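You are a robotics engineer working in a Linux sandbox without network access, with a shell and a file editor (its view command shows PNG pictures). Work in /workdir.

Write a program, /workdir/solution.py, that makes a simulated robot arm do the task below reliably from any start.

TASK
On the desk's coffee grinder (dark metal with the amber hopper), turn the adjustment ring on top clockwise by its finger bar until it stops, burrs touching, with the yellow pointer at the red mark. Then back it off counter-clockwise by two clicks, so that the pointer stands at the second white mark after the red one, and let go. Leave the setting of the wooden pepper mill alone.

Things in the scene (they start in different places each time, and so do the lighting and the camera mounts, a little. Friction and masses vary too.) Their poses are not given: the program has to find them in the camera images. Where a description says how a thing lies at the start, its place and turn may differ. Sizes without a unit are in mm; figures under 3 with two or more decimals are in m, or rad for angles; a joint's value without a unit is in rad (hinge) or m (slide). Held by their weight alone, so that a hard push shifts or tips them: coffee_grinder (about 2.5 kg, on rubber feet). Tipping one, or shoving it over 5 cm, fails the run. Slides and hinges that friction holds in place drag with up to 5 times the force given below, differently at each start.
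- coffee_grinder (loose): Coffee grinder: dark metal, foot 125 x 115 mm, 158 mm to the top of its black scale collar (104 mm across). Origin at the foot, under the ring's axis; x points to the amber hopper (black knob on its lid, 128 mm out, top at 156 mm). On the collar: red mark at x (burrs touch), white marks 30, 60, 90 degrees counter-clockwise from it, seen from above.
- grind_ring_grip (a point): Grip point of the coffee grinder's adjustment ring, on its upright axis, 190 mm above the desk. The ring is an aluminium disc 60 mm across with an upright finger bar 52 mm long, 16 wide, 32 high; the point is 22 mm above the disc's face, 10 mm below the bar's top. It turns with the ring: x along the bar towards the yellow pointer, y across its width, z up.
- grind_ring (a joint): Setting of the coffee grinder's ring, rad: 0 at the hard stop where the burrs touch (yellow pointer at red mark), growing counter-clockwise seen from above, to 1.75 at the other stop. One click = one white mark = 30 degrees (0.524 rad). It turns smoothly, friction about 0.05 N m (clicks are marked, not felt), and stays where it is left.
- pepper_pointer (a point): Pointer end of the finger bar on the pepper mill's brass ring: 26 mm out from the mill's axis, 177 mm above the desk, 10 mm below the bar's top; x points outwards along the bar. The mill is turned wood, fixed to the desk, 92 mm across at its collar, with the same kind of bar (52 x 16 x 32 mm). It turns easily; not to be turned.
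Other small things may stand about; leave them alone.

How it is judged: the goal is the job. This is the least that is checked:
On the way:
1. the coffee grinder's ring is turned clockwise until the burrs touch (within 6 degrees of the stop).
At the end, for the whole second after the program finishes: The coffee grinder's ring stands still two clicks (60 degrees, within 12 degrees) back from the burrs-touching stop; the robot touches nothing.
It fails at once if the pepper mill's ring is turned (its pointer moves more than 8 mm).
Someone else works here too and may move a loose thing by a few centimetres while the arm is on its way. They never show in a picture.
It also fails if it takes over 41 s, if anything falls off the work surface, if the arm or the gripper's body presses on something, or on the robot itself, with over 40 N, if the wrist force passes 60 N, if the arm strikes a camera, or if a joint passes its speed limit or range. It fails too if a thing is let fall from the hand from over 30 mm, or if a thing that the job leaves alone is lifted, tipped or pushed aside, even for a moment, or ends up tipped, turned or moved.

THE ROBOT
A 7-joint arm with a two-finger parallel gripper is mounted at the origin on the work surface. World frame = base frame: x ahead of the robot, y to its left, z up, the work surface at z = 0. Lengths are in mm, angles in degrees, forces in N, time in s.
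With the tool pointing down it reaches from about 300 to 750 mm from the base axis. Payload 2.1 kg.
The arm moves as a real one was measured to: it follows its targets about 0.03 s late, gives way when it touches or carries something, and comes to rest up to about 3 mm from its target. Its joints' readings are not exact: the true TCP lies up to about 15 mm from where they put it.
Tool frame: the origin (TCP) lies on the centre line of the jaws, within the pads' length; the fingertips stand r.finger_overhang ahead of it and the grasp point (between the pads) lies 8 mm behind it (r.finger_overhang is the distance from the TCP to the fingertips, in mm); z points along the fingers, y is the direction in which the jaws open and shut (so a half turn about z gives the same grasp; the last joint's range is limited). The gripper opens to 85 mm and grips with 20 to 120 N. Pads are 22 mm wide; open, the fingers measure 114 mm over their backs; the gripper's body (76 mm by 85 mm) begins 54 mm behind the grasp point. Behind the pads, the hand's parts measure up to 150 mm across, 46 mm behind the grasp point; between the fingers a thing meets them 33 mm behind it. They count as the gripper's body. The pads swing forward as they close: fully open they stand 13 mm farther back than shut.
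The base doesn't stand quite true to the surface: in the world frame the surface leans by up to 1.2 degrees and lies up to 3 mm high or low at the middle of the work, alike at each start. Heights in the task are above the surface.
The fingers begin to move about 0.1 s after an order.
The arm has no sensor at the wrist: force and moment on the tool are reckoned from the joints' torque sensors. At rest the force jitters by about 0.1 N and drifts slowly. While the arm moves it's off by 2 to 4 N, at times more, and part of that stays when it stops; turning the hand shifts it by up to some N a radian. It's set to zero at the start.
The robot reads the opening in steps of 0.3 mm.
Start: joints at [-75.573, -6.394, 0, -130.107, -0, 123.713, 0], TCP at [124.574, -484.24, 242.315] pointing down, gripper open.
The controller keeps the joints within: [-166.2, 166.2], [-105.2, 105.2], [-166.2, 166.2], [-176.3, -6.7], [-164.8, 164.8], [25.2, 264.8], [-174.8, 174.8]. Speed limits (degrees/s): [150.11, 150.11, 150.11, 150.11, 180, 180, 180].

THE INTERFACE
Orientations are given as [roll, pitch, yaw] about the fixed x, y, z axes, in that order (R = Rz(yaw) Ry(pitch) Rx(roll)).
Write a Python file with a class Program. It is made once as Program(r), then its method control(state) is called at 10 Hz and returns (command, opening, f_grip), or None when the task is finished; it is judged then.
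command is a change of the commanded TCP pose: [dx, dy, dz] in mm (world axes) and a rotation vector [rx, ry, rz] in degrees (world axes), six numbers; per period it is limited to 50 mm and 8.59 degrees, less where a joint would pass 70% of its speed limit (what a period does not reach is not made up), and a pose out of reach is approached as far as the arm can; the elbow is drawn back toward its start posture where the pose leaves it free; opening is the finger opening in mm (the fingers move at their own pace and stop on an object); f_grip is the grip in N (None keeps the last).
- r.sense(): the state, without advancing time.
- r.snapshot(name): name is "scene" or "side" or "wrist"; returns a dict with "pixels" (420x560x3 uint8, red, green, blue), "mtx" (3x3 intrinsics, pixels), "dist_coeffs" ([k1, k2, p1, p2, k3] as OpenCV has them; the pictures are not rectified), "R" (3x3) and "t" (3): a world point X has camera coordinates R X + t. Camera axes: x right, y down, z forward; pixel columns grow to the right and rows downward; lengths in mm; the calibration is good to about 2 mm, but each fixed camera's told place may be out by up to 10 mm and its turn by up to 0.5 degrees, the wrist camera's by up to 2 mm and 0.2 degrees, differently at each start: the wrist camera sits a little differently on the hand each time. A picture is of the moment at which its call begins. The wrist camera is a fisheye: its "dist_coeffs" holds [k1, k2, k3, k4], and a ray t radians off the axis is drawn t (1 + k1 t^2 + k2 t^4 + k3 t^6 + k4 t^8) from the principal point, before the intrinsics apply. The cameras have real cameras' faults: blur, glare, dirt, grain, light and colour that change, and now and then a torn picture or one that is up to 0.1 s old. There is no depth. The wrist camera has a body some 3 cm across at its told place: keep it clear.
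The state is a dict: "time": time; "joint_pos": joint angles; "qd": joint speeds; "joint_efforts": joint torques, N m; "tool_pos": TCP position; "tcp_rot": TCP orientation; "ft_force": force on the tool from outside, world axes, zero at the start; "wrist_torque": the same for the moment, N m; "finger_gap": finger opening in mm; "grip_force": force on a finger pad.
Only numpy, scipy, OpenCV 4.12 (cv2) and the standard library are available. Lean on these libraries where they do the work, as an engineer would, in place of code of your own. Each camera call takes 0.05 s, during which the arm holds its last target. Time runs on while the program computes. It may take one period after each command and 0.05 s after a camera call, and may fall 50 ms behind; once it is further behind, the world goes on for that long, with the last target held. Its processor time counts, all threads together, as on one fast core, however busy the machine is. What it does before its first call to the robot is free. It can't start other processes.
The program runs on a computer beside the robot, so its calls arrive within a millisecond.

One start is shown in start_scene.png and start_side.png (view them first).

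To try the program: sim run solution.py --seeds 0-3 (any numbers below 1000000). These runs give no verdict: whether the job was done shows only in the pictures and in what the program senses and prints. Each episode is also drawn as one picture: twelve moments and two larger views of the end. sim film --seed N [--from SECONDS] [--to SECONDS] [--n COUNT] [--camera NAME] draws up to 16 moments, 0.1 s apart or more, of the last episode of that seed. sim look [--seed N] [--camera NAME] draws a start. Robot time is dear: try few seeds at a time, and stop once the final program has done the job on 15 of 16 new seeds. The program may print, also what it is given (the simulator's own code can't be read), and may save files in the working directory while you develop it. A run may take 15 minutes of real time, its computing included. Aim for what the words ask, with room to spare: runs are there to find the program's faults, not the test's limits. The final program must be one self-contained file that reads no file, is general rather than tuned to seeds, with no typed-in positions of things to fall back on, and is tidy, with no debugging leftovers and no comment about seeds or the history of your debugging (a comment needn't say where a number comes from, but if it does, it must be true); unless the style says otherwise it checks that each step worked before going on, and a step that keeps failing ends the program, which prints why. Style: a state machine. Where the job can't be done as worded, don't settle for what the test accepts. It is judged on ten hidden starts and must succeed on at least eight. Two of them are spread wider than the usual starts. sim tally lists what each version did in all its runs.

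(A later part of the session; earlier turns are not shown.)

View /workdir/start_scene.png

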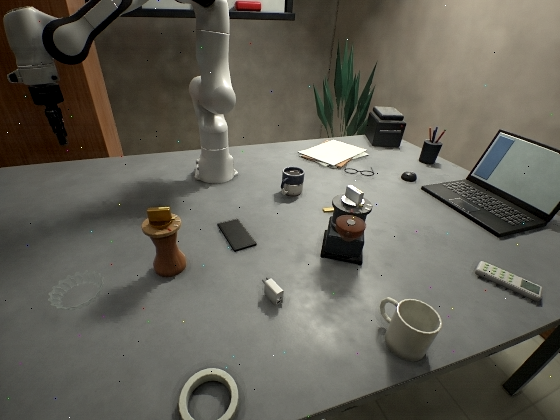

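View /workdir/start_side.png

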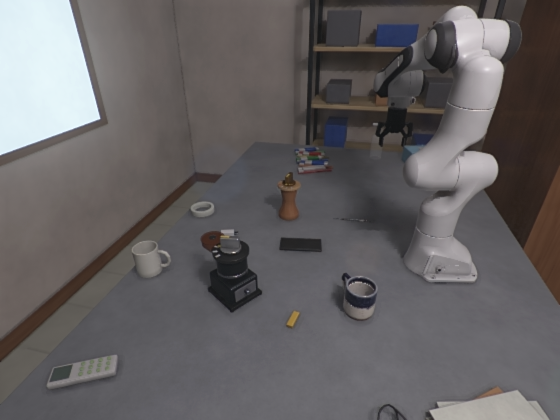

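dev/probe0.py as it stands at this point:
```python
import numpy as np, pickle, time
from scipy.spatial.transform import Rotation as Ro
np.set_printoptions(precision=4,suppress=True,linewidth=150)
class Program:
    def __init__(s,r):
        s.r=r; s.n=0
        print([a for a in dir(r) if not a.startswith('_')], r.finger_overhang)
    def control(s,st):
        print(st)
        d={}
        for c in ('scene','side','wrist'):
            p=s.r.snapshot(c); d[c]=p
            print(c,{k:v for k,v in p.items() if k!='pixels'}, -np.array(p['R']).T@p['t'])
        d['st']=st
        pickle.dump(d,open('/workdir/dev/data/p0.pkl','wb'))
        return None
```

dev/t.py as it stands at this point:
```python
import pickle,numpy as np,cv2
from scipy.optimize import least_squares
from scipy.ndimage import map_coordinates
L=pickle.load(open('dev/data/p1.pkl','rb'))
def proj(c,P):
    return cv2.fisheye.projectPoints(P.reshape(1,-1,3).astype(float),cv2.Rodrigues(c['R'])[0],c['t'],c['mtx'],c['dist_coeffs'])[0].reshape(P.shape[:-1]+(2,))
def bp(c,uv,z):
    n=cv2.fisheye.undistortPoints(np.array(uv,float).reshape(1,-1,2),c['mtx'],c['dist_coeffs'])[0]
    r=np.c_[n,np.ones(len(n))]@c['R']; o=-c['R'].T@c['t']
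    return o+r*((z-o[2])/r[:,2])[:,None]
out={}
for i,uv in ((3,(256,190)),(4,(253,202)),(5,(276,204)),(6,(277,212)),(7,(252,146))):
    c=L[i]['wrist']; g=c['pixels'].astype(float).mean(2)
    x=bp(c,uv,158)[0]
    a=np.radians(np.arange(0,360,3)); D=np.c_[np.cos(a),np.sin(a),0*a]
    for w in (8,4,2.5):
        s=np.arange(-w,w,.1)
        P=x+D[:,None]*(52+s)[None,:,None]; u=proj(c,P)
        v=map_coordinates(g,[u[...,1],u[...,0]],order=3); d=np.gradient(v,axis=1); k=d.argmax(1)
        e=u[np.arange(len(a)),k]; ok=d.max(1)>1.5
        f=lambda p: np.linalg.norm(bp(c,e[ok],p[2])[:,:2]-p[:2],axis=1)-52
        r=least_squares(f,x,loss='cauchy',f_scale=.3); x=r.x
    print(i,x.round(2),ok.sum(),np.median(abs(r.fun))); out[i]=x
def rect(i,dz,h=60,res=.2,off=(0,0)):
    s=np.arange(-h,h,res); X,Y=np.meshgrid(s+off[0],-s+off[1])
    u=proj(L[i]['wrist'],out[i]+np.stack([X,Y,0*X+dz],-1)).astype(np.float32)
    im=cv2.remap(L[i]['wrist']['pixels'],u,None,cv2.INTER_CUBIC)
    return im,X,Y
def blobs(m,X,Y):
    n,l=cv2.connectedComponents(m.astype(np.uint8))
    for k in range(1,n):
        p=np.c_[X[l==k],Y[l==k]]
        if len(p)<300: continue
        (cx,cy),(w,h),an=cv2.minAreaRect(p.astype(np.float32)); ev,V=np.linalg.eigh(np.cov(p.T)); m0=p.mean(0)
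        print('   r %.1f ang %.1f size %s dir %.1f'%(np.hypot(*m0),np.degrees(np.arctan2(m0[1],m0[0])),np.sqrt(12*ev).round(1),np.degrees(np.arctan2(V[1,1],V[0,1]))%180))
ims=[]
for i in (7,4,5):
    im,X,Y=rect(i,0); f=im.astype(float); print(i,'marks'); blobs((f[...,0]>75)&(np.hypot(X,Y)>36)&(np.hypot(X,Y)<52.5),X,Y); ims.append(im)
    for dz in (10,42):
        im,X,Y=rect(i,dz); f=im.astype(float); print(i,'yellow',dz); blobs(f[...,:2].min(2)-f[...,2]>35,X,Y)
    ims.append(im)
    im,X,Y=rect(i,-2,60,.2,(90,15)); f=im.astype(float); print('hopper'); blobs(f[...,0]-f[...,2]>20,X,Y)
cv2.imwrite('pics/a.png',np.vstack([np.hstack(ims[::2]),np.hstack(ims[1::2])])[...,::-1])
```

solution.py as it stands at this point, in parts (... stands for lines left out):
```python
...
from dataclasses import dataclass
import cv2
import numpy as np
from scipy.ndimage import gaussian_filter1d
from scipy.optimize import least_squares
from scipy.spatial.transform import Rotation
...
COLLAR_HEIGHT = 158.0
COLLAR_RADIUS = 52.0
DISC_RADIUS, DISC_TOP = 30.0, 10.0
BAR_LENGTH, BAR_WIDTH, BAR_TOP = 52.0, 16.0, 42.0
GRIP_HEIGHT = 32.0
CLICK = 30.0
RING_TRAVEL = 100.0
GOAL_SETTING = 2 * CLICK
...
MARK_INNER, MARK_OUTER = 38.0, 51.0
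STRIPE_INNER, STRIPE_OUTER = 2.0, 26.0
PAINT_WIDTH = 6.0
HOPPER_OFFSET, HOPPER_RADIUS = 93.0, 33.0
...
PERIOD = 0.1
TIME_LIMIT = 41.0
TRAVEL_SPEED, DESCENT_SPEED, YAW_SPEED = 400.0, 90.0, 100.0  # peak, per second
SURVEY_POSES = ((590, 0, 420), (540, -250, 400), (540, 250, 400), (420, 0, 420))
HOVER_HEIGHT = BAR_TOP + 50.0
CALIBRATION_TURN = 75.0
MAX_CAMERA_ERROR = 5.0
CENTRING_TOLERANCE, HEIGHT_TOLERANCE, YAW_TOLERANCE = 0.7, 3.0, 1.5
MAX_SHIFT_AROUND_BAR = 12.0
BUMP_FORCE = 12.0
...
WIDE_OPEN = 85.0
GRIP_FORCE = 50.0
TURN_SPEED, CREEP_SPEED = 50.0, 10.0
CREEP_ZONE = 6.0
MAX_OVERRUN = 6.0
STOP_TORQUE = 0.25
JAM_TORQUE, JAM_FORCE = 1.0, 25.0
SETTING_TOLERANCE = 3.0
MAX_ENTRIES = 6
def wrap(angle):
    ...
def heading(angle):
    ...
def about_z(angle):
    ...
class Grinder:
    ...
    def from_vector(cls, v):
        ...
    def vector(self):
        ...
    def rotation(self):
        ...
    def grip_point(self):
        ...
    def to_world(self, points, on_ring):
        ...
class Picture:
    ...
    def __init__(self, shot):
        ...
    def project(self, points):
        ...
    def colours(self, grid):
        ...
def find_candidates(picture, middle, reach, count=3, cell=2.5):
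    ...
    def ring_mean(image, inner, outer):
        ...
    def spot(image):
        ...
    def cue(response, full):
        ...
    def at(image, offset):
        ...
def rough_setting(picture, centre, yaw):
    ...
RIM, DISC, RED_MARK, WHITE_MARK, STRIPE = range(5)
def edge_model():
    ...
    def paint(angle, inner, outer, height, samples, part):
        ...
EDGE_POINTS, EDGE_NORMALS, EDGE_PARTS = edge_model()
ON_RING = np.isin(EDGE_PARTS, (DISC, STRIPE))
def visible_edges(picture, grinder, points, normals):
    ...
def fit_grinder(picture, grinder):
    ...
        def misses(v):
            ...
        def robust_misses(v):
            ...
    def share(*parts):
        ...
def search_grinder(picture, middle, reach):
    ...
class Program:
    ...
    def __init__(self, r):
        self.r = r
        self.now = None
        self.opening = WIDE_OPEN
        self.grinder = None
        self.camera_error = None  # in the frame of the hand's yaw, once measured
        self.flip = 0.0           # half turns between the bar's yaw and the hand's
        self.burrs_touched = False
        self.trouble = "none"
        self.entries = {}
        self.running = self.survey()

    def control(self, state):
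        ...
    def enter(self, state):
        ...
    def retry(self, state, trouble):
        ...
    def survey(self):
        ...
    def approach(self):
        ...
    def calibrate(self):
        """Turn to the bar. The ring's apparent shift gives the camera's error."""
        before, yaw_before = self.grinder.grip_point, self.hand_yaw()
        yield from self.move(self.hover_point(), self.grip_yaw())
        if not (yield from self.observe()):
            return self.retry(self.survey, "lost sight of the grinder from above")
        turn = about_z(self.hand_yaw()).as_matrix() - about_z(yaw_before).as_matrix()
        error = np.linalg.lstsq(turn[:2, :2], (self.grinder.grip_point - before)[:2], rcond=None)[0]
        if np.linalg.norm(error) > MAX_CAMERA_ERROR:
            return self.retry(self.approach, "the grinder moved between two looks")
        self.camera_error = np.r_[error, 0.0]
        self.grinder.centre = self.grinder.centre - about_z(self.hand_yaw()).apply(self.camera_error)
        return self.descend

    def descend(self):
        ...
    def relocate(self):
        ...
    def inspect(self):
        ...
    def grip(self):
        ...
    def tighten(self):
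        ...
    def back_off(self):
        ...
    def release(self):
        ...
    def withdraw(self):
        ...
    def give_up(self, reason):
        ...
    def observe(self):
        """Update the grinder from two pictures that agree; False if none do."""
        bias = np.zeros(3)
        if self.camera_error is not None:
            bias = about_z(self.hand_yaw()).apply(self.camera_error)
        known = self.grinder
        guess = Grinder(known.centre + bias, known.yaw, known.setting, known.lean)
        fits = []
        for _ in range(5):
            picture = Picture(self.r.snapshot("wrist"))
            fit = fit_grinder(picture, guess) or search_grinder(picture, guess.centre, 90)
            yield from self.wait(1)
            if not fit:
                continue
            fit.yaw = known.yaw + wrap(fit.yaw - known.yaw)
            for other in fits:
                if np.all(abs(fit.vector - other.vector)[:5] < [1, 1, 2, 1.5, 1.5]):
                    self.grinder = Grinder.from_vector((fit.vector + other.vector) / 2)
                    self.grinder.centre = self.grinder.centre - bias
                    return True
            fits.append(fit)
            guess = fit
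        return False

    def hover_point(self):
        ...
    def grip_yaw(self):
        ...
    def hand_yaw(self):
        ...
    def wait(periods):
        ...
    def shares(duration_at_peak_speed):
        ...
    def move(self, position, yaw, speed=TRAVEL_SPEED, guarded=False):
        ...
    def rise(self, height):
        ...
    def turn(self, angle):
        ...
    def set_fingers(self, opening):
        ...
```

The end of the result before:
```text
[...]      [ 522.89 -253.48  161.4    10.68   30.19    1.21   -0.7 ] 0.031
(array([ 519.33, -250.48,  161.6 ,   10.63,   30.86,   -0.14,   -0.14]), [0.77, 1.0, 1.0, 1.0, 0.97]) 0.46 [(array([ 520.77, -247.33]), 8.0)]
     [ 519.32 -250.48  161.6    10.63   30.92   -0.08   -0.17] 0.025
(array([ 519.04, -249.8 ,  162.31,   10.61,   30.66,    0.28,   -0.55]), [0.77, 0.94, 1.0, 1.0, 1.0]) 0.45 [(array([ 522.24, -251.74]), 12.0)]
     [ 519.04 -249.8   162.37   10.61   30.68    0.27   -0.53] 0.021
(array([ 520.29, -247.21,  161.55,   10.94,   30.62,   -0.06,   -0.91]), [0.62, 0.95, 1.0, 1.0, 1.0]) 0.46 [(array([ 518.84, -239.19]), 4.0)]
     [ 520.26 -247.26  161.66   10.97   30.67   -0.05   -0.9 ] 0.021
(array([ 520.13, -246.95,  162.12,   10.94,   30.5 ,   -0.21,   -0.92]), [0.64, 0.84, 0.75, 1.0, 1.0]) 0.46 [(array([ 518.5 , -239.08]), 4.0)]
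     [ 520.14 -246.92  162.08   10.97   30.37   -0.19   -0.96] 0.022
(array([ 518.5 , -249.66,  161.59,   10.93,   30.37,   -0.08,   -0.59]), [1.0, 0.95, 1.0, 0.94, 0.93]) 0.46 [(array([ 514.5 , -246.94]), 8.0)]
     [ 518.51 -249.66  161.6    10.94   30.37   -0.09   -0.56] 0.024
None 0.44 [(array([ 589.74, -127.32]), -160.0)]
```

```bash
cd /workdir; python3 - <<'E'
s=open('solution.py').read()
s=s.replace("self.camera_error = None  # in the frame of the hand's yaw, once measured","self.camera_error = np.zeros(3)  # in the frame of the hand's yaw")
s=s.replace("""        self.camera_error = np.r_[error, 0.0]
        self.grinder.centre = self.grinder.centre - about_z(self.hand_yaw()).apply(self.camera_error)
""","""        self.camera_error[:2] += error
        self.grinder.centre = self.grinder.centre - about_z(self.hand_yaw()).apply([*error, 0])
""")
s=s.replace("""        bias = np.zeros(3)
        if self.camera_error is not None:
            bias = about_z(self.hand_yaw()).apply(self.camera_error)
""","""        bias = about_z(self.hand_yaw()).apply(self.camera_error)
""")
open('solution.py','w').write(s)
E
cat > dev/wrap_tail.py <<'E'

import pickle, os
np.set_printoptions(precision=2,suppress=True,linewidth=170)
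_Base=Program
class _R:
    def __init__(s,r,p): s.r=r; s.p=p
    def snapshot(s,n):
        x=s.r.snapshot(n); s.p.shots.append((s.p.now['time'],s.p.name,x)); return x
    def __getattr__(s,k): return getattr(s.r,k)
class Program(_Base):
    def __init__(s,r):
        s.shots=[]; s.log=[]; s.name='survey'
        _Base.__init__(s,_R(r,s))
    def enter(s,state):
        s.name=state.__name__ if state else 'end'
        g=s.grinder
        print('  [%.1f] %s'%(s.now['time'],s.name), 'g',g and g.vector,'tcp',s.now['tool_pos'],'yaw %.1f'%s.hand_yaw(),'gap %.1f'%s.now['finger_gap'],'cam',s.camera_error[:2])
        return _Base.enter(s,state)
    def control(s,st):
        out=_Base.control(s,st)
        s.log.append((s.name,st,out))
        if out is None:
            n=len([f for f in os.listdir('/workdir/dev/data') if f.startswith('run')])
            tag='run%03d_%d'%(n,abs(s.shots[0][2]['t'][0]*100))
            pickle.dump((s.log,s.shots),open('/workdir/dev/data/%s.pkl'%tag,'wb')); print(tag)
        return out
E
cat > dev/go.sh <<'E'
cd /workdir; cat solution.py dev/wrap_tail.py > dev/logged.py; sim run dev/logged.py --seeds $1
E
cat > dev/show.py <<'E'
import pickle,sys,glob,numpy as np
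np.set_printoptions(precision=2,suppress=True,linewidth=170,floatmode='fixed',sign=' ')
log,_=pickle.load(open(glob.glob('/workdir/dev/data/%s*'%sys.argv[1])[0],'rb'))
for n,s,o in log:
    if n in (sys.argv[2].split(',') if len(sys.argv)>2 else ('grip','tighten','release','back_off','inspect','descend')):
        print('%5.2f %-8s'%(s['time'],n),s['tool_pos'],'yaw %6.2f'%s['tcp_rot'][2],'F',s['ft_force'],'T',s['wrist_torque'],'t7 %.2f gap %.1f g %.0f'%(s['joint_efforts'][6],s['finger_gap'],s['grip_force']))
E
sh dev/go.sh 1; python3 dev/show.py run000
```

```text
seed 1: ran (18.57 s, 0.12 s of it while the program computed)
  peaks (forces smoothed over 0.04 s; joint_speed as a share of its limit): {'wrist_N': 3.42, 'joint_speed': 0.47}
  printed:
      [3.1] approach g [ 521.49 -253.09  160.87   10.48   30.05    1.01   -1.14] tcp [590.64  -1.2  419.09] yaw -0.1 gap 85.1 cam [0. 0.]
      [5.2] calibrate g [ 517.62 -250.1   162.1    10.73   30.89    0.48   -0.49] tcp [ 520.08 -253.58  253.14] yaw -34.3 gap 85.1 cam [0. 0.]
      [7.0] descend g [ 517.35 -247.62  162.22   10.58   30.98   -0.06   -0.64] tcp [ 518.22 -250.66  254.57] yaw 37.9 gap 85.1 cam [ 1.86 -2.09]
      [8.4] inspect g [ 517.35 -247.62  162.22   10.58   30.98   -0.06   -0.64] tcp [ 516.25 -247.19  194.51] yaw 41.5 gap 85.1 cam [ 1.86 -2.09]
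    8.7 s: the ring reads 31.8 degrees
      [8.7] grip g [ 517.06 -246.98  163.14   10.23   31.84   -0.33   -0.34] tcp [ 516.22 -247.26  194.5 ] yaw 41.5 gap 85.1 cam [ 1.86 -2.09]
      [9.9] tighten g [ 517.06 -246.98  163.14   10.23   31.84   -0.33   -0.34] tcp [ 516.9  -246.93  195.19] yaw 42.0 gap 14.8 cam [ 1.86 -2.09]
    11.5 s: felt the stop
      [11.5] release g [ 517.06 -246.98  163.14   10.23   31.84   -0.33   -0.34] tcp [ 516.9  -246.6   195.18] yaw 10.1 gap 14.8 cam [ 1.86 -2.09]
      [12.3] inspect g [ 517.06 -246.98  163.14   10.23   -0.11   -0.33   -0.34] tcp [ 516.66 -246.78  194.94] yaw 9.3 gap 85.1 cam [ 1.86 -2.09]
    12.6 s: the ring reads 1.0 degrees
      [12.6] grip g [ 516.97 -246.58  163.14    9.8     0.96   -0.19   -0.35] tcp [ 516.66 -246.78  194.94] yaw 9.3 gap 85.1 cam [ 1.86 -2.09]
      [13.3] back_off g [ 516.97 -246.58  163.14    9.8     0.96   -0.19   -0.35] tcp [ 516.68 -246.61  195.13] yaw 9.5 gap 15.1 cam [ 1.86 -2.09]
      [15.4] release g [ 516.97 -246.58  163.14    9.8     0.96   -0.19   -0.35] tcp [ 517.1 -247.3  195.1] yaw 69.4 gap 15.1 cam [ 1.86 -2.09]
      [16.2] inspect g [ 516.97 -246.58  163.14    9.8    59.6    -0.19   -0.35] tcp [ 517.19 -247.04  194.92] yaw 69.5 gap 85.1 cam [ 1.86 -2.09]
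    16.5 s: the ring reads 58.3 degrees
      [16.5] withdraw g [ 517.49 -247.18  162.96   11.43   58.33   -0.26   -0.56] tcp [ 517.19 -247.03  194.91] yaw 69.5 gap 85.1 cam [ 1.86 -2.09]
    17.3 s: done
      [17.3] end g [ 517.49 -247.18  162.96   11.43   58.33   -0.26   -0.56] tcp [ 517.32 -247.1   254.64] yaw 69.5 gap 85.1 cam [ 1.86 -2.09]
    run000_694
seed 1 drawn, picture: /workdir/pics/film_3_1.png
1 run
 6.97 descend  [ 518.22 -250.66  254.57] yaw  37.93 F [ 0.83  8.01  0.59] T [ 0.22  0.02  0.59] t7 0.51 gap 85.1 g 0
 7.07 descend  [ 518.11 -250.61  254.19] yaw  37.95 F [ 0.83  6.37  0.64] T [ 0.18  0.01  0.47] t7 0.34 gap 85.1 g 0
 7.17 descend  [ 517.57 -250.26  252.18] yaw  38.14 F [-0.02  7.71 -0.15] T [ 0.19  0.11  0.61] t7 0.50 gap 85.1 g 0
 7.27 descend  [ 516.85 -249.66  247.52] yaw  38.46 F [-0.36  6.70  1.59] T [ 0.21 -0.00  0.52] t7 0.40 gap 85.1 g 0
 7.37 descend  [ 516.73 -249.23  240.19] yaw  38.88 F [ 0.71  6.60  2.99] T [ 0.25 -0.14  0.48] t7 0.37 gap 85.1 g 0
 7.47 descend  [ 516.82 -248.92  231.53] yaw  39.36 F [-0.76  7.47  0.55] T [ 0.19  0.06  0.60] t7 0.49 gap 85.1 g 0
 7.57 descend  [ 516.69 -248.48  222.87] yaw  39.87 F [ 0.09  8.21  1.87] T [ 0.26 -0.07  0.63] t7 0.49 gap 85.1 g 0
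 7.67 descend  [ 516.46 -247.95  214.56] yaw  40.37 F [ 0.80  7.77  1.43] T [ 0.24 -0.04  0.56] t7 0.42 gap 85.1 g 0
 7.77 descend  [ 516.32 -247.51  206.87] yaw  40.81 F [ 0.25  8.03  2.70] T [ 0.30 -0.15  0.60] t7 0.46 gap 85.1 g 0
 7.87 descend  [ 516.29 -247.25  200.54] yaw  41.17 F [ 0.96  7.20  0.23] T [ 0.20  0.02  0.51] t7 0.38 gap 85.1 g 0
 7.97 descend  [ 516.27 -247.11  196.35] yaw  41.40 F [ 1.79  5.85  1.81] T [ 0.21 -0.12  0.38] t7 0.23 gap 85.1 g 0
 8.07 descend  [ 516.26 -247.06  194.60] yaw  41.50 F [-0.20  7.77  2.27] T [ 0.28 -0.10  0.59] t7 0.46 gap 85.1 g 0
 8.17 descend  [ 516.29 -247.11  194.52] yaw  41.52 F [ 0.29  8.16  2.50] T [ 0.29 -0.12  0.60] t7 0.48 gap 85.1 g 0
 8.27 descend  [ 516.27 -247.16  194.51] yaw  41.52 F [-0.23  8.25  2.45] T [ 0.29 -0.10  0.63] t7 0.51 gap 85.1 g 0
 8.37 inspect  [ 516.25 -247.19  194.51] yaw  41.52 F [-0.21  7.70  2.77] T [ 0.28 -0.10  0.59] t7 0.47 gap 85.1 g 0
 8.52 inspect  [ 516.24 -247.21  194.50] yaw  41.52 F [-0.36  8.05  2.60] T [ 0.29 -0.10  0.63] t7 0.49 gap 85.1 g 0
 8.67 grip     [ 516.22 -247.26  194.50] yaw  41.53 F [-0.54  7.99  2.63] T [ 0.29 -0.10  0.62] t7 0.48 gap 85.1 g 0
 8.77 grip     [ 516.29 -247.12  194.50] yaw  41.75 F [ 0.04  8.90  1.83] T [ 0.28 -0.05  0.67] t7 0.56 gap 85.1 g 0
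 8.87 grip     [ 516.69 -246.80  194.73] yaw  42.03 F [-1.41  8.19  2.62] T [ 0.30 -0.07  0.67] t7 0.54 gap 85.1 g 0
 8.97 grip     [ 517.05 -246.75  195.03] yaw  42.10 F [-1.41  7.94  1.02] T [ 0.23  0.04  0.65] t7 0.54 gap 85.1 g 0
 9.07 grip     [ 516.94 -246.98  195.03] yaw  42.08 F [-0.59  7.60  0.92] T [ 0.22  0.03  0.59] t7 0.44 gap 85.1 g 0
 9.17 grip     [ 516.90 -247.07  195.03] yaw  42.08 F [-0.65  6.88  1.07] T [ 0.21  0.02  0.55] t7 0.41 gap 85.1 g 0
 9.27 grip     [ 516.95 -246.96  195.02] yaw  42.09 F [-0.70  7.52  0.89] T [ 0.22  0.04  0.59] t7 0.47 gap 85.1 g 0
 9.37 grip     [ 516.95 -246.94  195.02] yaw  42.08 F [-0.81  7.72  1.17] T [ 0.22  0.02  0.61] t7 0.47 gap 72.8 g 0
 9.47 grip     [ 516.93 -247.00  195.02] yaw  42.08 F [-0.58  7.48  0.78] T [ 0.22  0.04  0.58] t7 0.45 gap 58.5 g 0
 9.57 grip     [ 516.93 -247.00  195.02] yaw  42.08 F [-0.57  7.52  1.04] T [ 0.23  0.02  0.59] t7 0.45 gap 43.4 g 0
 9.67 grip     [ 516.94 -246.98  195.01] yaw  42.08 F [-0.45  7.66  1.27] T [ 0.23 -0.00  0.59] t7 0.45 gap 27.7 g 0
 9.77 grip     [ 517.01 -246.97  195.27] yaw  42.07 F [-2.20  8.06 -3.91] T [ 0.24  0.14  0.49] t7 0.45 gap 14.8 g 50
 9.87 tighten  [ 516.90 -246.93  195.19] yaw  42.05 F [-2.41  7.40  1.19] T [ 0.15  0.06  0.50] t7 0.44 gap 14.8 g 52
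 9.97 tighten  [ 516.89 -246.94  195.19] yaw  41.68 F [-1.78  6.86 -0.51] T [ 0.13  0.08  0.72] t7 0.85 gap 14.8 g 51
10.07 tighten  [ 516.89 -246.95  195.18] yaw  39.72 F [ 0.05  7.86  1.00] T [ 0.25  0.02  0.73] t7 0.73 gap 14.8 g 51
10.17 tighten  [ 516.89 -246.93  195.18] yaw  36.50 F [ 0.50  8.29  2.07] T [ 0.32  0.11  0.73] t7 0.73 gap 14.8 g 52
10.27 tighten  [ 516.90 -246.91  195.17] yaw  32.42 F [-1.00  7.71  2.19] T [ 0.38  0.33  0.71] t7 0.67 gap 14.8 g 52
10.37 tighten  [ 516.90 -246.86  195.17] yaw  27.98 F [ 0.13  8.32  2.88] T [ 0.45  0.33  0.74] t7 0.71 gap 14.8 g 52
10.47 tighten  [ 516.89 -246.81  195.17] yaw  23.72 F [ 0.25  9.66  2.64] T [ 0.50  0.36  0.86] t7 0.88 gap 14.8 g 52
10.57 tighten  [ 516.89 -246.75  195.18] yaw  20.16 F [-0.97  8.23  1.90] T [ 0.48  0.45  0.77] t7 0.79 gap 14.8 g 52
10.67 tighten  [ 516.89 -246.72  195.18] yaw  17.71 F [-0.40  7.91  2.32] T [ 0.51  0.40  0.74] t7 0.82 gap 14.8 g 52
10.77 tighten  [ 516.89 -246.69  195.18] yaw  16.67 F [-0.33  6.95  2.39] T [ 0.50  0.38  0.67] t7 0.80 gap 14.8 g 52
10.87 tighten  [ 516.89 -246.69  195.18] yaw  15.71 F [ 1.10  8.36  3.20] T [ 0.53  0.26  0.78] t7 0.89 gap 14.8 g 52
10.97 tighten  [ 516.89 -246.67  195.18] yaw  14.72 F [-0.02  8.47  2.23] T [ 0.55  0.39  0.78] t7 0.89 gap 14.8 g 52
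11.07 tighten  [ 516.89 -246.66  195.18] yaw  13.72 F [ 0.76  8.35  1.81] T [ 0.56  0.40  0.79] t7 0.90 gap 14.8 g 52
11.17 tighten  [ 516.89 -246.65  195.18] yaw  12.72 F [ 0.21  7.04  2.93] T [ 0.52  0.32  0.67] t7 0.80 gap 14.8 g 52
11.27 tighten  [ 516.88 -246.63  195.18] yaw  11.72 F [-0.57  6.47  1.60] T [ 0.52  0.46  0.63] t7 0.71 gap 14.8 g 52
11.37 tighten  [ 516.89 -246.61  195.18] yaw  10.84 F [ 0.92  7.11  2.58] T [ 0.47  0.32  1.00] t7 1.09 gap 14.8 g 52
11.47 release  [ 516.90 -246.60  195.18] yaw  10.12 F [ 0.65  6.44  2.95] T [ 0.47  0.31  1.36] t7 1.47 gap 14.8 g 52
11.57 release  [ 516.91 -246.59  195.19] yaw   9.93 F [ 1.43  6.13  2.10] T [ 0.39  0.18  1.30] t7 1.41 gap 14.8 g 52
11.67 release  [ 516.65 -246.78  194.93] yaw   9.33 F [ 1.48  4.77  0.14] T [ 0.14  0.04  0.42] t7 0.42 gap 28.3 g 0
11.77 release  [ 516.66 -246.78  194.94] yaw   9.33 F [ 1.56  5.28 -0.65] T [ 0.17  0.09  0.45] t7 0.46 gap 43.1 g 0
11.87 release  [ 516.66 -246.78  194.94] yaw   9.33 F [ 1.49  4.72 -0.52] T [ 0.15  0.07  0.40] t7 0.40 gap 58.0 g 0
11.97 release  [ 516.66 -246.78  194.94] yaw   9.33 F [ 1.76  4.74 -0.51] T [ 0.15  0.07  0.41] t7 0.42 gap 72.2 g 0
12.07 release  [ 516.66 -246.78  194.94] yaw   9.33 F [ 1.73  4.46 -0.26] T [ 0.14  0.04  0.39] t7 0.41 gap 84.6 g 0
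12.17 release  [ 516.66 -246.78  194.94] yaw   9.33 F [ 1.84  4.59 -0.52] T [ 0.14  0.06  0.40] t7 0.42 gap 85.1 g 0
12.27 inspect  [ 516.66 -246.78  194.94] yaw   9.33 F [ 1.71  4.66 -0.45] T [ 0.15  0.05  0.41] t7 0.42 gap 85.1 g 0
12.42 inspect  [ 516.66 -246.78  194.94] yaw   9.33 F [ 1.60  4.54 -0.12] T [ 0.13  0.04  0.39] t7 0.44 gap 85.1 g 0
12.57 grip     [ 516.66 -246.78  194.94] yaw   9.33 F [ 1.53  4.67  0.19] T [ 0.14  0.01  0.41] t7 0.43 gap 85.1 g 0
12.67 grip     [ 516.66 -246.78  194.94] yaw   9.33 F [ 1.42  4.85  0.40] T [ 0.15 -0.01  0.41] t7 0.44 gap 85.1 g 0
12.77 grip     [ 516.66 -246.78  194.94] yaw   9.33 F [ 0.96  4.78  0.52] T [ 0.14 -0.02  0.40] t7 0.42 gap 72.8 g 0
12.87 grip     [ 516.66 -246.78  194.94] yaw   9.33 F [ 1.17  4.88  0.28] T [ 0.14 -0.00  0.41] t7 0.46 gap 58.5 g 0
12.97 grip     [ 516.66 -246.78  194.94] yaw   9.33 F [ 1.35  4.96  0.29] T [ 0.14  0.00  0.43] t7 0.45 gap 43.4 g 0
13.07 grip     [ 516.66 -246.78  194.94] yaw   9.33 F [ 1.43  4.79  0.50] T [ 0.14 -0.02  0.41] t7 0.45 gap 27.7 g 0
13.17 grip     [ 516.82 -246.65  195.22] yaw   9.45 F [-0.40  4.74 -4.68] T [ 0.01  0.38  0.86] t7 0.76 gap 15.1 g 50
13.27 back_off [ 516.68 -246.61  195.13] yaw   9.53 F [ 0.21  5.71  1.22] T [ 0.06  0.15  0.90] t7 0.83 gap 15.1 g 50
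13.37 back_off [ 516.68 -246.60  195.13] yaw   9.75 F [ 0.84  5.39  1.05] T [ 0.04  0.12  0.71] t7 0.59 gap 15.1 g 50
13.47 back_off [ 516.67 -246.62  195.13] yaw  10.57 F [ 1.55  7.01  1.63] T [ 0.07  0.07  0.41] t7 0.31 gap 15.1 g 49
13.57 back_off [ 516.67 -246.62  195.13] yaw  12.38 F [ 1.37  5.38 -0.31] T [-0.09  0.21  0.31] t7 0.26 gap 15.1 g 49
13.67 back_off [ 516.66 -246.65  195.12] yaw  14.98 F [ 2.26  6.61  0.50] T [-0.13  0.04  0.42] t7 0.38 gap 15.1 g 49
13.77 back_off [ 516.67 -246.69  195.13] yaw  18.24 F [ 2.87  6.15 -2.90] T [-0.20  0.25  0.38] t7 0.34 gap 15.1 g 49
13.87 back_off [ 516.69 -246.75  195.14] yaw  22.07 F [ 0.64  6.89 -1.98] T [-0.23  0.14  0.45] t7 0.44 gap 15.1 g 49
13.97 back_off [ 516.71 -246.81  195.14] yaw  26.37 F [ 0.34  7.85 -0.32] T [-0.23 -0.03  0.53] t7 0.55 gap 15.1 g 49
14.07 back_off [ 516.73 -246.87  195.14] yaw  31.03 F [-0.52  6.44 -1.25] T [-0.32  0.07  0.42] t7 0.44 gap 15.1 g 49
14.17 back_off [ 516.76 -246.94  195.13] yaw  35.90 F [ 0.66  7.57 -0.12] T [-0.31 -0.06  0.48] t7 0.50 gap 15.1 g 49
14.27 back_off [ 516.80 -247.00  195.13] yaw  40.87 F [-0.67  6.97 -1.61] T [-0.40  0.05  0.46] t7 0.48 gap 15.1 g 49
14.37 back_off [ 516.85 -247.06  195.13] yaw  45.79 F [-1.52  7.83 -1.36] T [-0.41  0.03  0.54] t7 0.57 gap 15.1 g 49
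14.47 back_off [ 516.89 -247.11  195.12] yaw  50.53 F [-0.25  6.80 -1.39] T [-0.48 -0.03  0.39] t7 0.39 gap 15.1 g 49
14.57 back_off [ 516.94 -247.16  195.12] yaw  54.96 F [-0.13  7.03 -1.63] T [-0.51 -0.05  0.37] t7 0.36 gap 15.1 g 49
14.67 back_off [ 516.98 -247.20  195.11] yaw  58.97 F [-1.45  6.90 -1.24] T [-0.52 -0.07  0.41] t7 0.40 gap 15.1 g 49
14.77 back_off [ 517.02 -247.23  195.11] yaw  62.43 F [-2.82  6.64 -1.95] T [-0.59 -0.02  0.45] t7 0.41 gap 15.1 g 49
14.87 back_off [ 517.05 -247.25  195.11] yaw  65.27 F [-1.97  8.14 -2.08] T [-0.58 -0.04  0.47] t7 0.43 gap 15.1 g 49
14.97 back_off [ 517.08 -247.27  195.10] yaw  67.39 F [-1.67  6.08 -0.39] T [-0.53 -0.16  0.34] t7 0.25 gap 15.1 g 49
15.07 back_off [ 517.09 -247.29  195.10] yaw  68.75 F [-1.59  6.17 -1.51] T [-0.58 -0.12  0.32] t7 0.23 gap 15.1 g 49
15.17 back_off [ 517.10 -247.30  195.10] yaw  69.31 F [-2.15  5.34 -0.33] T [-0.52 -0.18  0.31] t7 0.18 gap 15.1 g 49
15.27 back_off [ 517.10 -247.30  195.10] yaw  69.40 F [-1.81  5.88 -1.02] T [-0.54 -0.15  0.32] t7 0.20 gap 15.1 g 49
15.37 release  [ 517.10 -247.30  195.10] yaw  69.40 F [-1.73  5.74 -0.94] T [-0.54 -0.16  0.31] t7 0.21 gap 15.1 g 49
15.47 release  [ 517.10 -247.30  195.10] yaw  69.40 F [-1.69  5.70 -1.01] T [-0.53 -0.15  0.31] t7 0.17 gap 15.1 g 49
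15.57 release  [ 517.09 -247.06  194.85] yaw  69.54 F [-2.36  7.40 -0.54] T [ 0.11  0.18  0.52] t7 0.45 gap 28.3 g 0
15.67 release  [ 517.25 -246.91  194.93] yaw  69.56 F [-2.90  6.96 -0.58] T [ 0.09  0.19  0.54] t7 0.47 gap 43.4 g 0
15.77 release  [ 517.21 -246.98  194.93] yaw  69.56 F [-3.18  7.70 -0.98] T [ 0.10  0.22  0.60] t7 0.51 gap 58.0 g 0
15.87 release  [ 517.17 -247.08  194.92] yaw  69.55 F [-3.62  7.42 -1.04] T [ 0.07  0.24  0.61] t7 0.50 gap 72.2 g 0
15.97 release  [ 517.19 -247.03  194.92] yaw  69.55 F [-3.85  7.52 -0.88] T [ 0.09  0.23  0.63] t7 0.53 gap 84.6 g 0
16.07 release  [ 517.20 -247.01  194.92] yaw  69.54 F [-4.14  7.28 -0.70] T [ 0.10  0.23  0.64] t7 0.53 gap 85.1 g 0
16.17 inspect  [ 517.19 -247.04  194.92] yaw  69.53 F [-4.00  7.10 -0.63] T [ 0.10  0.22  0.62] t7 0.47 gap 85.1 g 0
16.32 inspect  [ 517.19 -247.03  194.91] yaw  69.53 F [-4.14  7.33 -0.58] T [ 0.11  0.23  0.65] t7 0.50 gap 85.1 g 0
```

View /workdir/pics/film_3_1.png

```bash
cd /workdir; cat > dev/over.py <<'E'
import sys,pickle,glob,numpy as np,cv2
sys.path.insert(0,'/workdir')
import solution as S
np.set_printoptions(precision=2,suppress=True,linewidth=150)
tiles=[]
for tag in sys.argv[1:]:
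    _,shots=pickle.load(open(glob.glob('/workdir/dev/data/%s*'%tag)[0],'rb'))
    g=None; last=(-1,None)
    for t,n,sh in shots:
        p=S.Picture(sh)
        f=(g and S.fit_grinder(p,g)) or S.search_grinder(p,np.r_[p.eye[:2],158],420)
        print(tag,'%.2f'%t,n,f and (f.vector,getattr(f,'q',0)))
        g=f or g
        if t-last[0]<.2 and f: continue
        last=(t,n)
        im=((sh['pixels'][...,::-1]/255.)**.75*255).astype(np.uint8)
        if g is None: tiles.append(cv2.resize(im,(300,300))); continue
        u=p.project(g.to_world(S.EDGE_POINTS,S.ON_RING)); c=p.project(g.centre); k=300/(np.ptp(u[:,0])*1.5)
        M=np.array([[k,0,150-k*c[0]],[0,k,150-k*c[1]]]); im=cv2.warpAffine(im,M,(300,300),flags=cv2.INTER_CUBIC)
        for q in u@M[:,:2].T+M[:,2]: im[min(299,max(0,round(q[1]))),min(299,max(0,round(q[0])))]=(0,255,0) if f else (255,0,255)
        cv2.putText(im,'%s %.1f %s'%(tag[3:],t,n),(3,14),0,.45,(255,255,0)); tiles.append(im)
while len(tiles)%6: tiles.append(tiles[0]*0)
cv2.imwrite('pics/a.png',np.vstack([np.hstack(tiles[i:i+6]) for i in range(0,len(tiles),6)]))
E
python3 dev/over.py run000
```

View /workdir/pics/a.png

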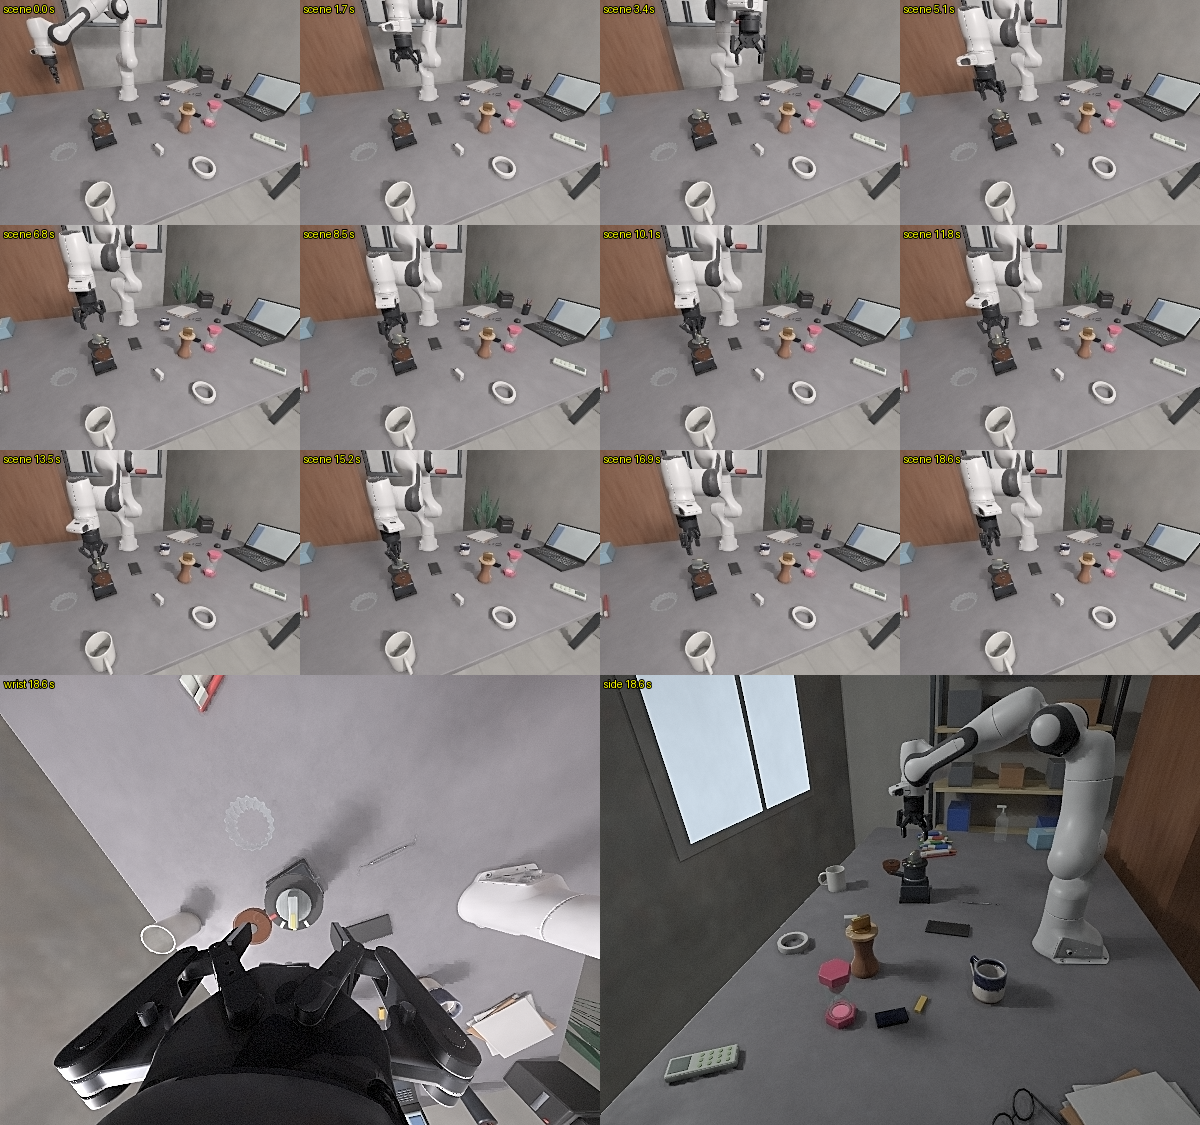

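```text
run000 3.10 survey (array([ 521.49, -253.09,  160.87,   10.48,   30.05,    1.01,   -1.14]), [0.75, 1.0, 1.0, 1.0, 1.0])
run000 4.87 approach (array([ 517.63, -250.12,  162.06,   10.76,   30.88,    0.5 ,   -0.54]), [0.64, 0.9, 1.0, 1.0, 1.0])
run000 5.02 approach (array([ 517.62, -250.08,  162.15,   10.7 ,   30.91,    0.45,   -0.43]), [0.64, 0.9, 1.0, 1.0, 1.0])
run000 6.67 calibrate (array([ 520.09, -248.14,  162.2 ,   10.56,   30.8 ,   -0.02,   -0.79]), [0.84, 0.88, 0.58, 1.0, 1.0])
run000 6.82 calibrate (array([ 520.13, -248.12,  162.22,   10.59,   31.13,   -0.08,   -0.54]), [0.86, 0.88, 0.58, 1.0, 1.0])
run000 8.37 inspect (array([ 519.83, -247.33,  163.17,   10.25,   31.89,   -0.29,   -0.33]), [0.88, 0.62, 0.0, 1.0, 1.0])
run000 8.52 inspect (array([ 519.86, -247.31,  163.12,   10.24,   31.8 ,   -0.34,   -0.4 ]), [0.88, 0.62, 0.0, 1.0, 1.0])
run000 12.27 inspect None
run000 12.42 inspect None
run000 16.17 inspect (array([ 520.1 , -246.17,  162.96,   11.38,   58.42,   -0.25,   -0.53]), [0.83, 0.81, 0.67, 0.48, 1.0])
run000 16.32 inspect (array([ 520.11, -246.16,  162.96,   11.41,   58.36,   -0.26,   -0.57]), [0.83, 0.81, 0.92, 0.48, 1.0])
```

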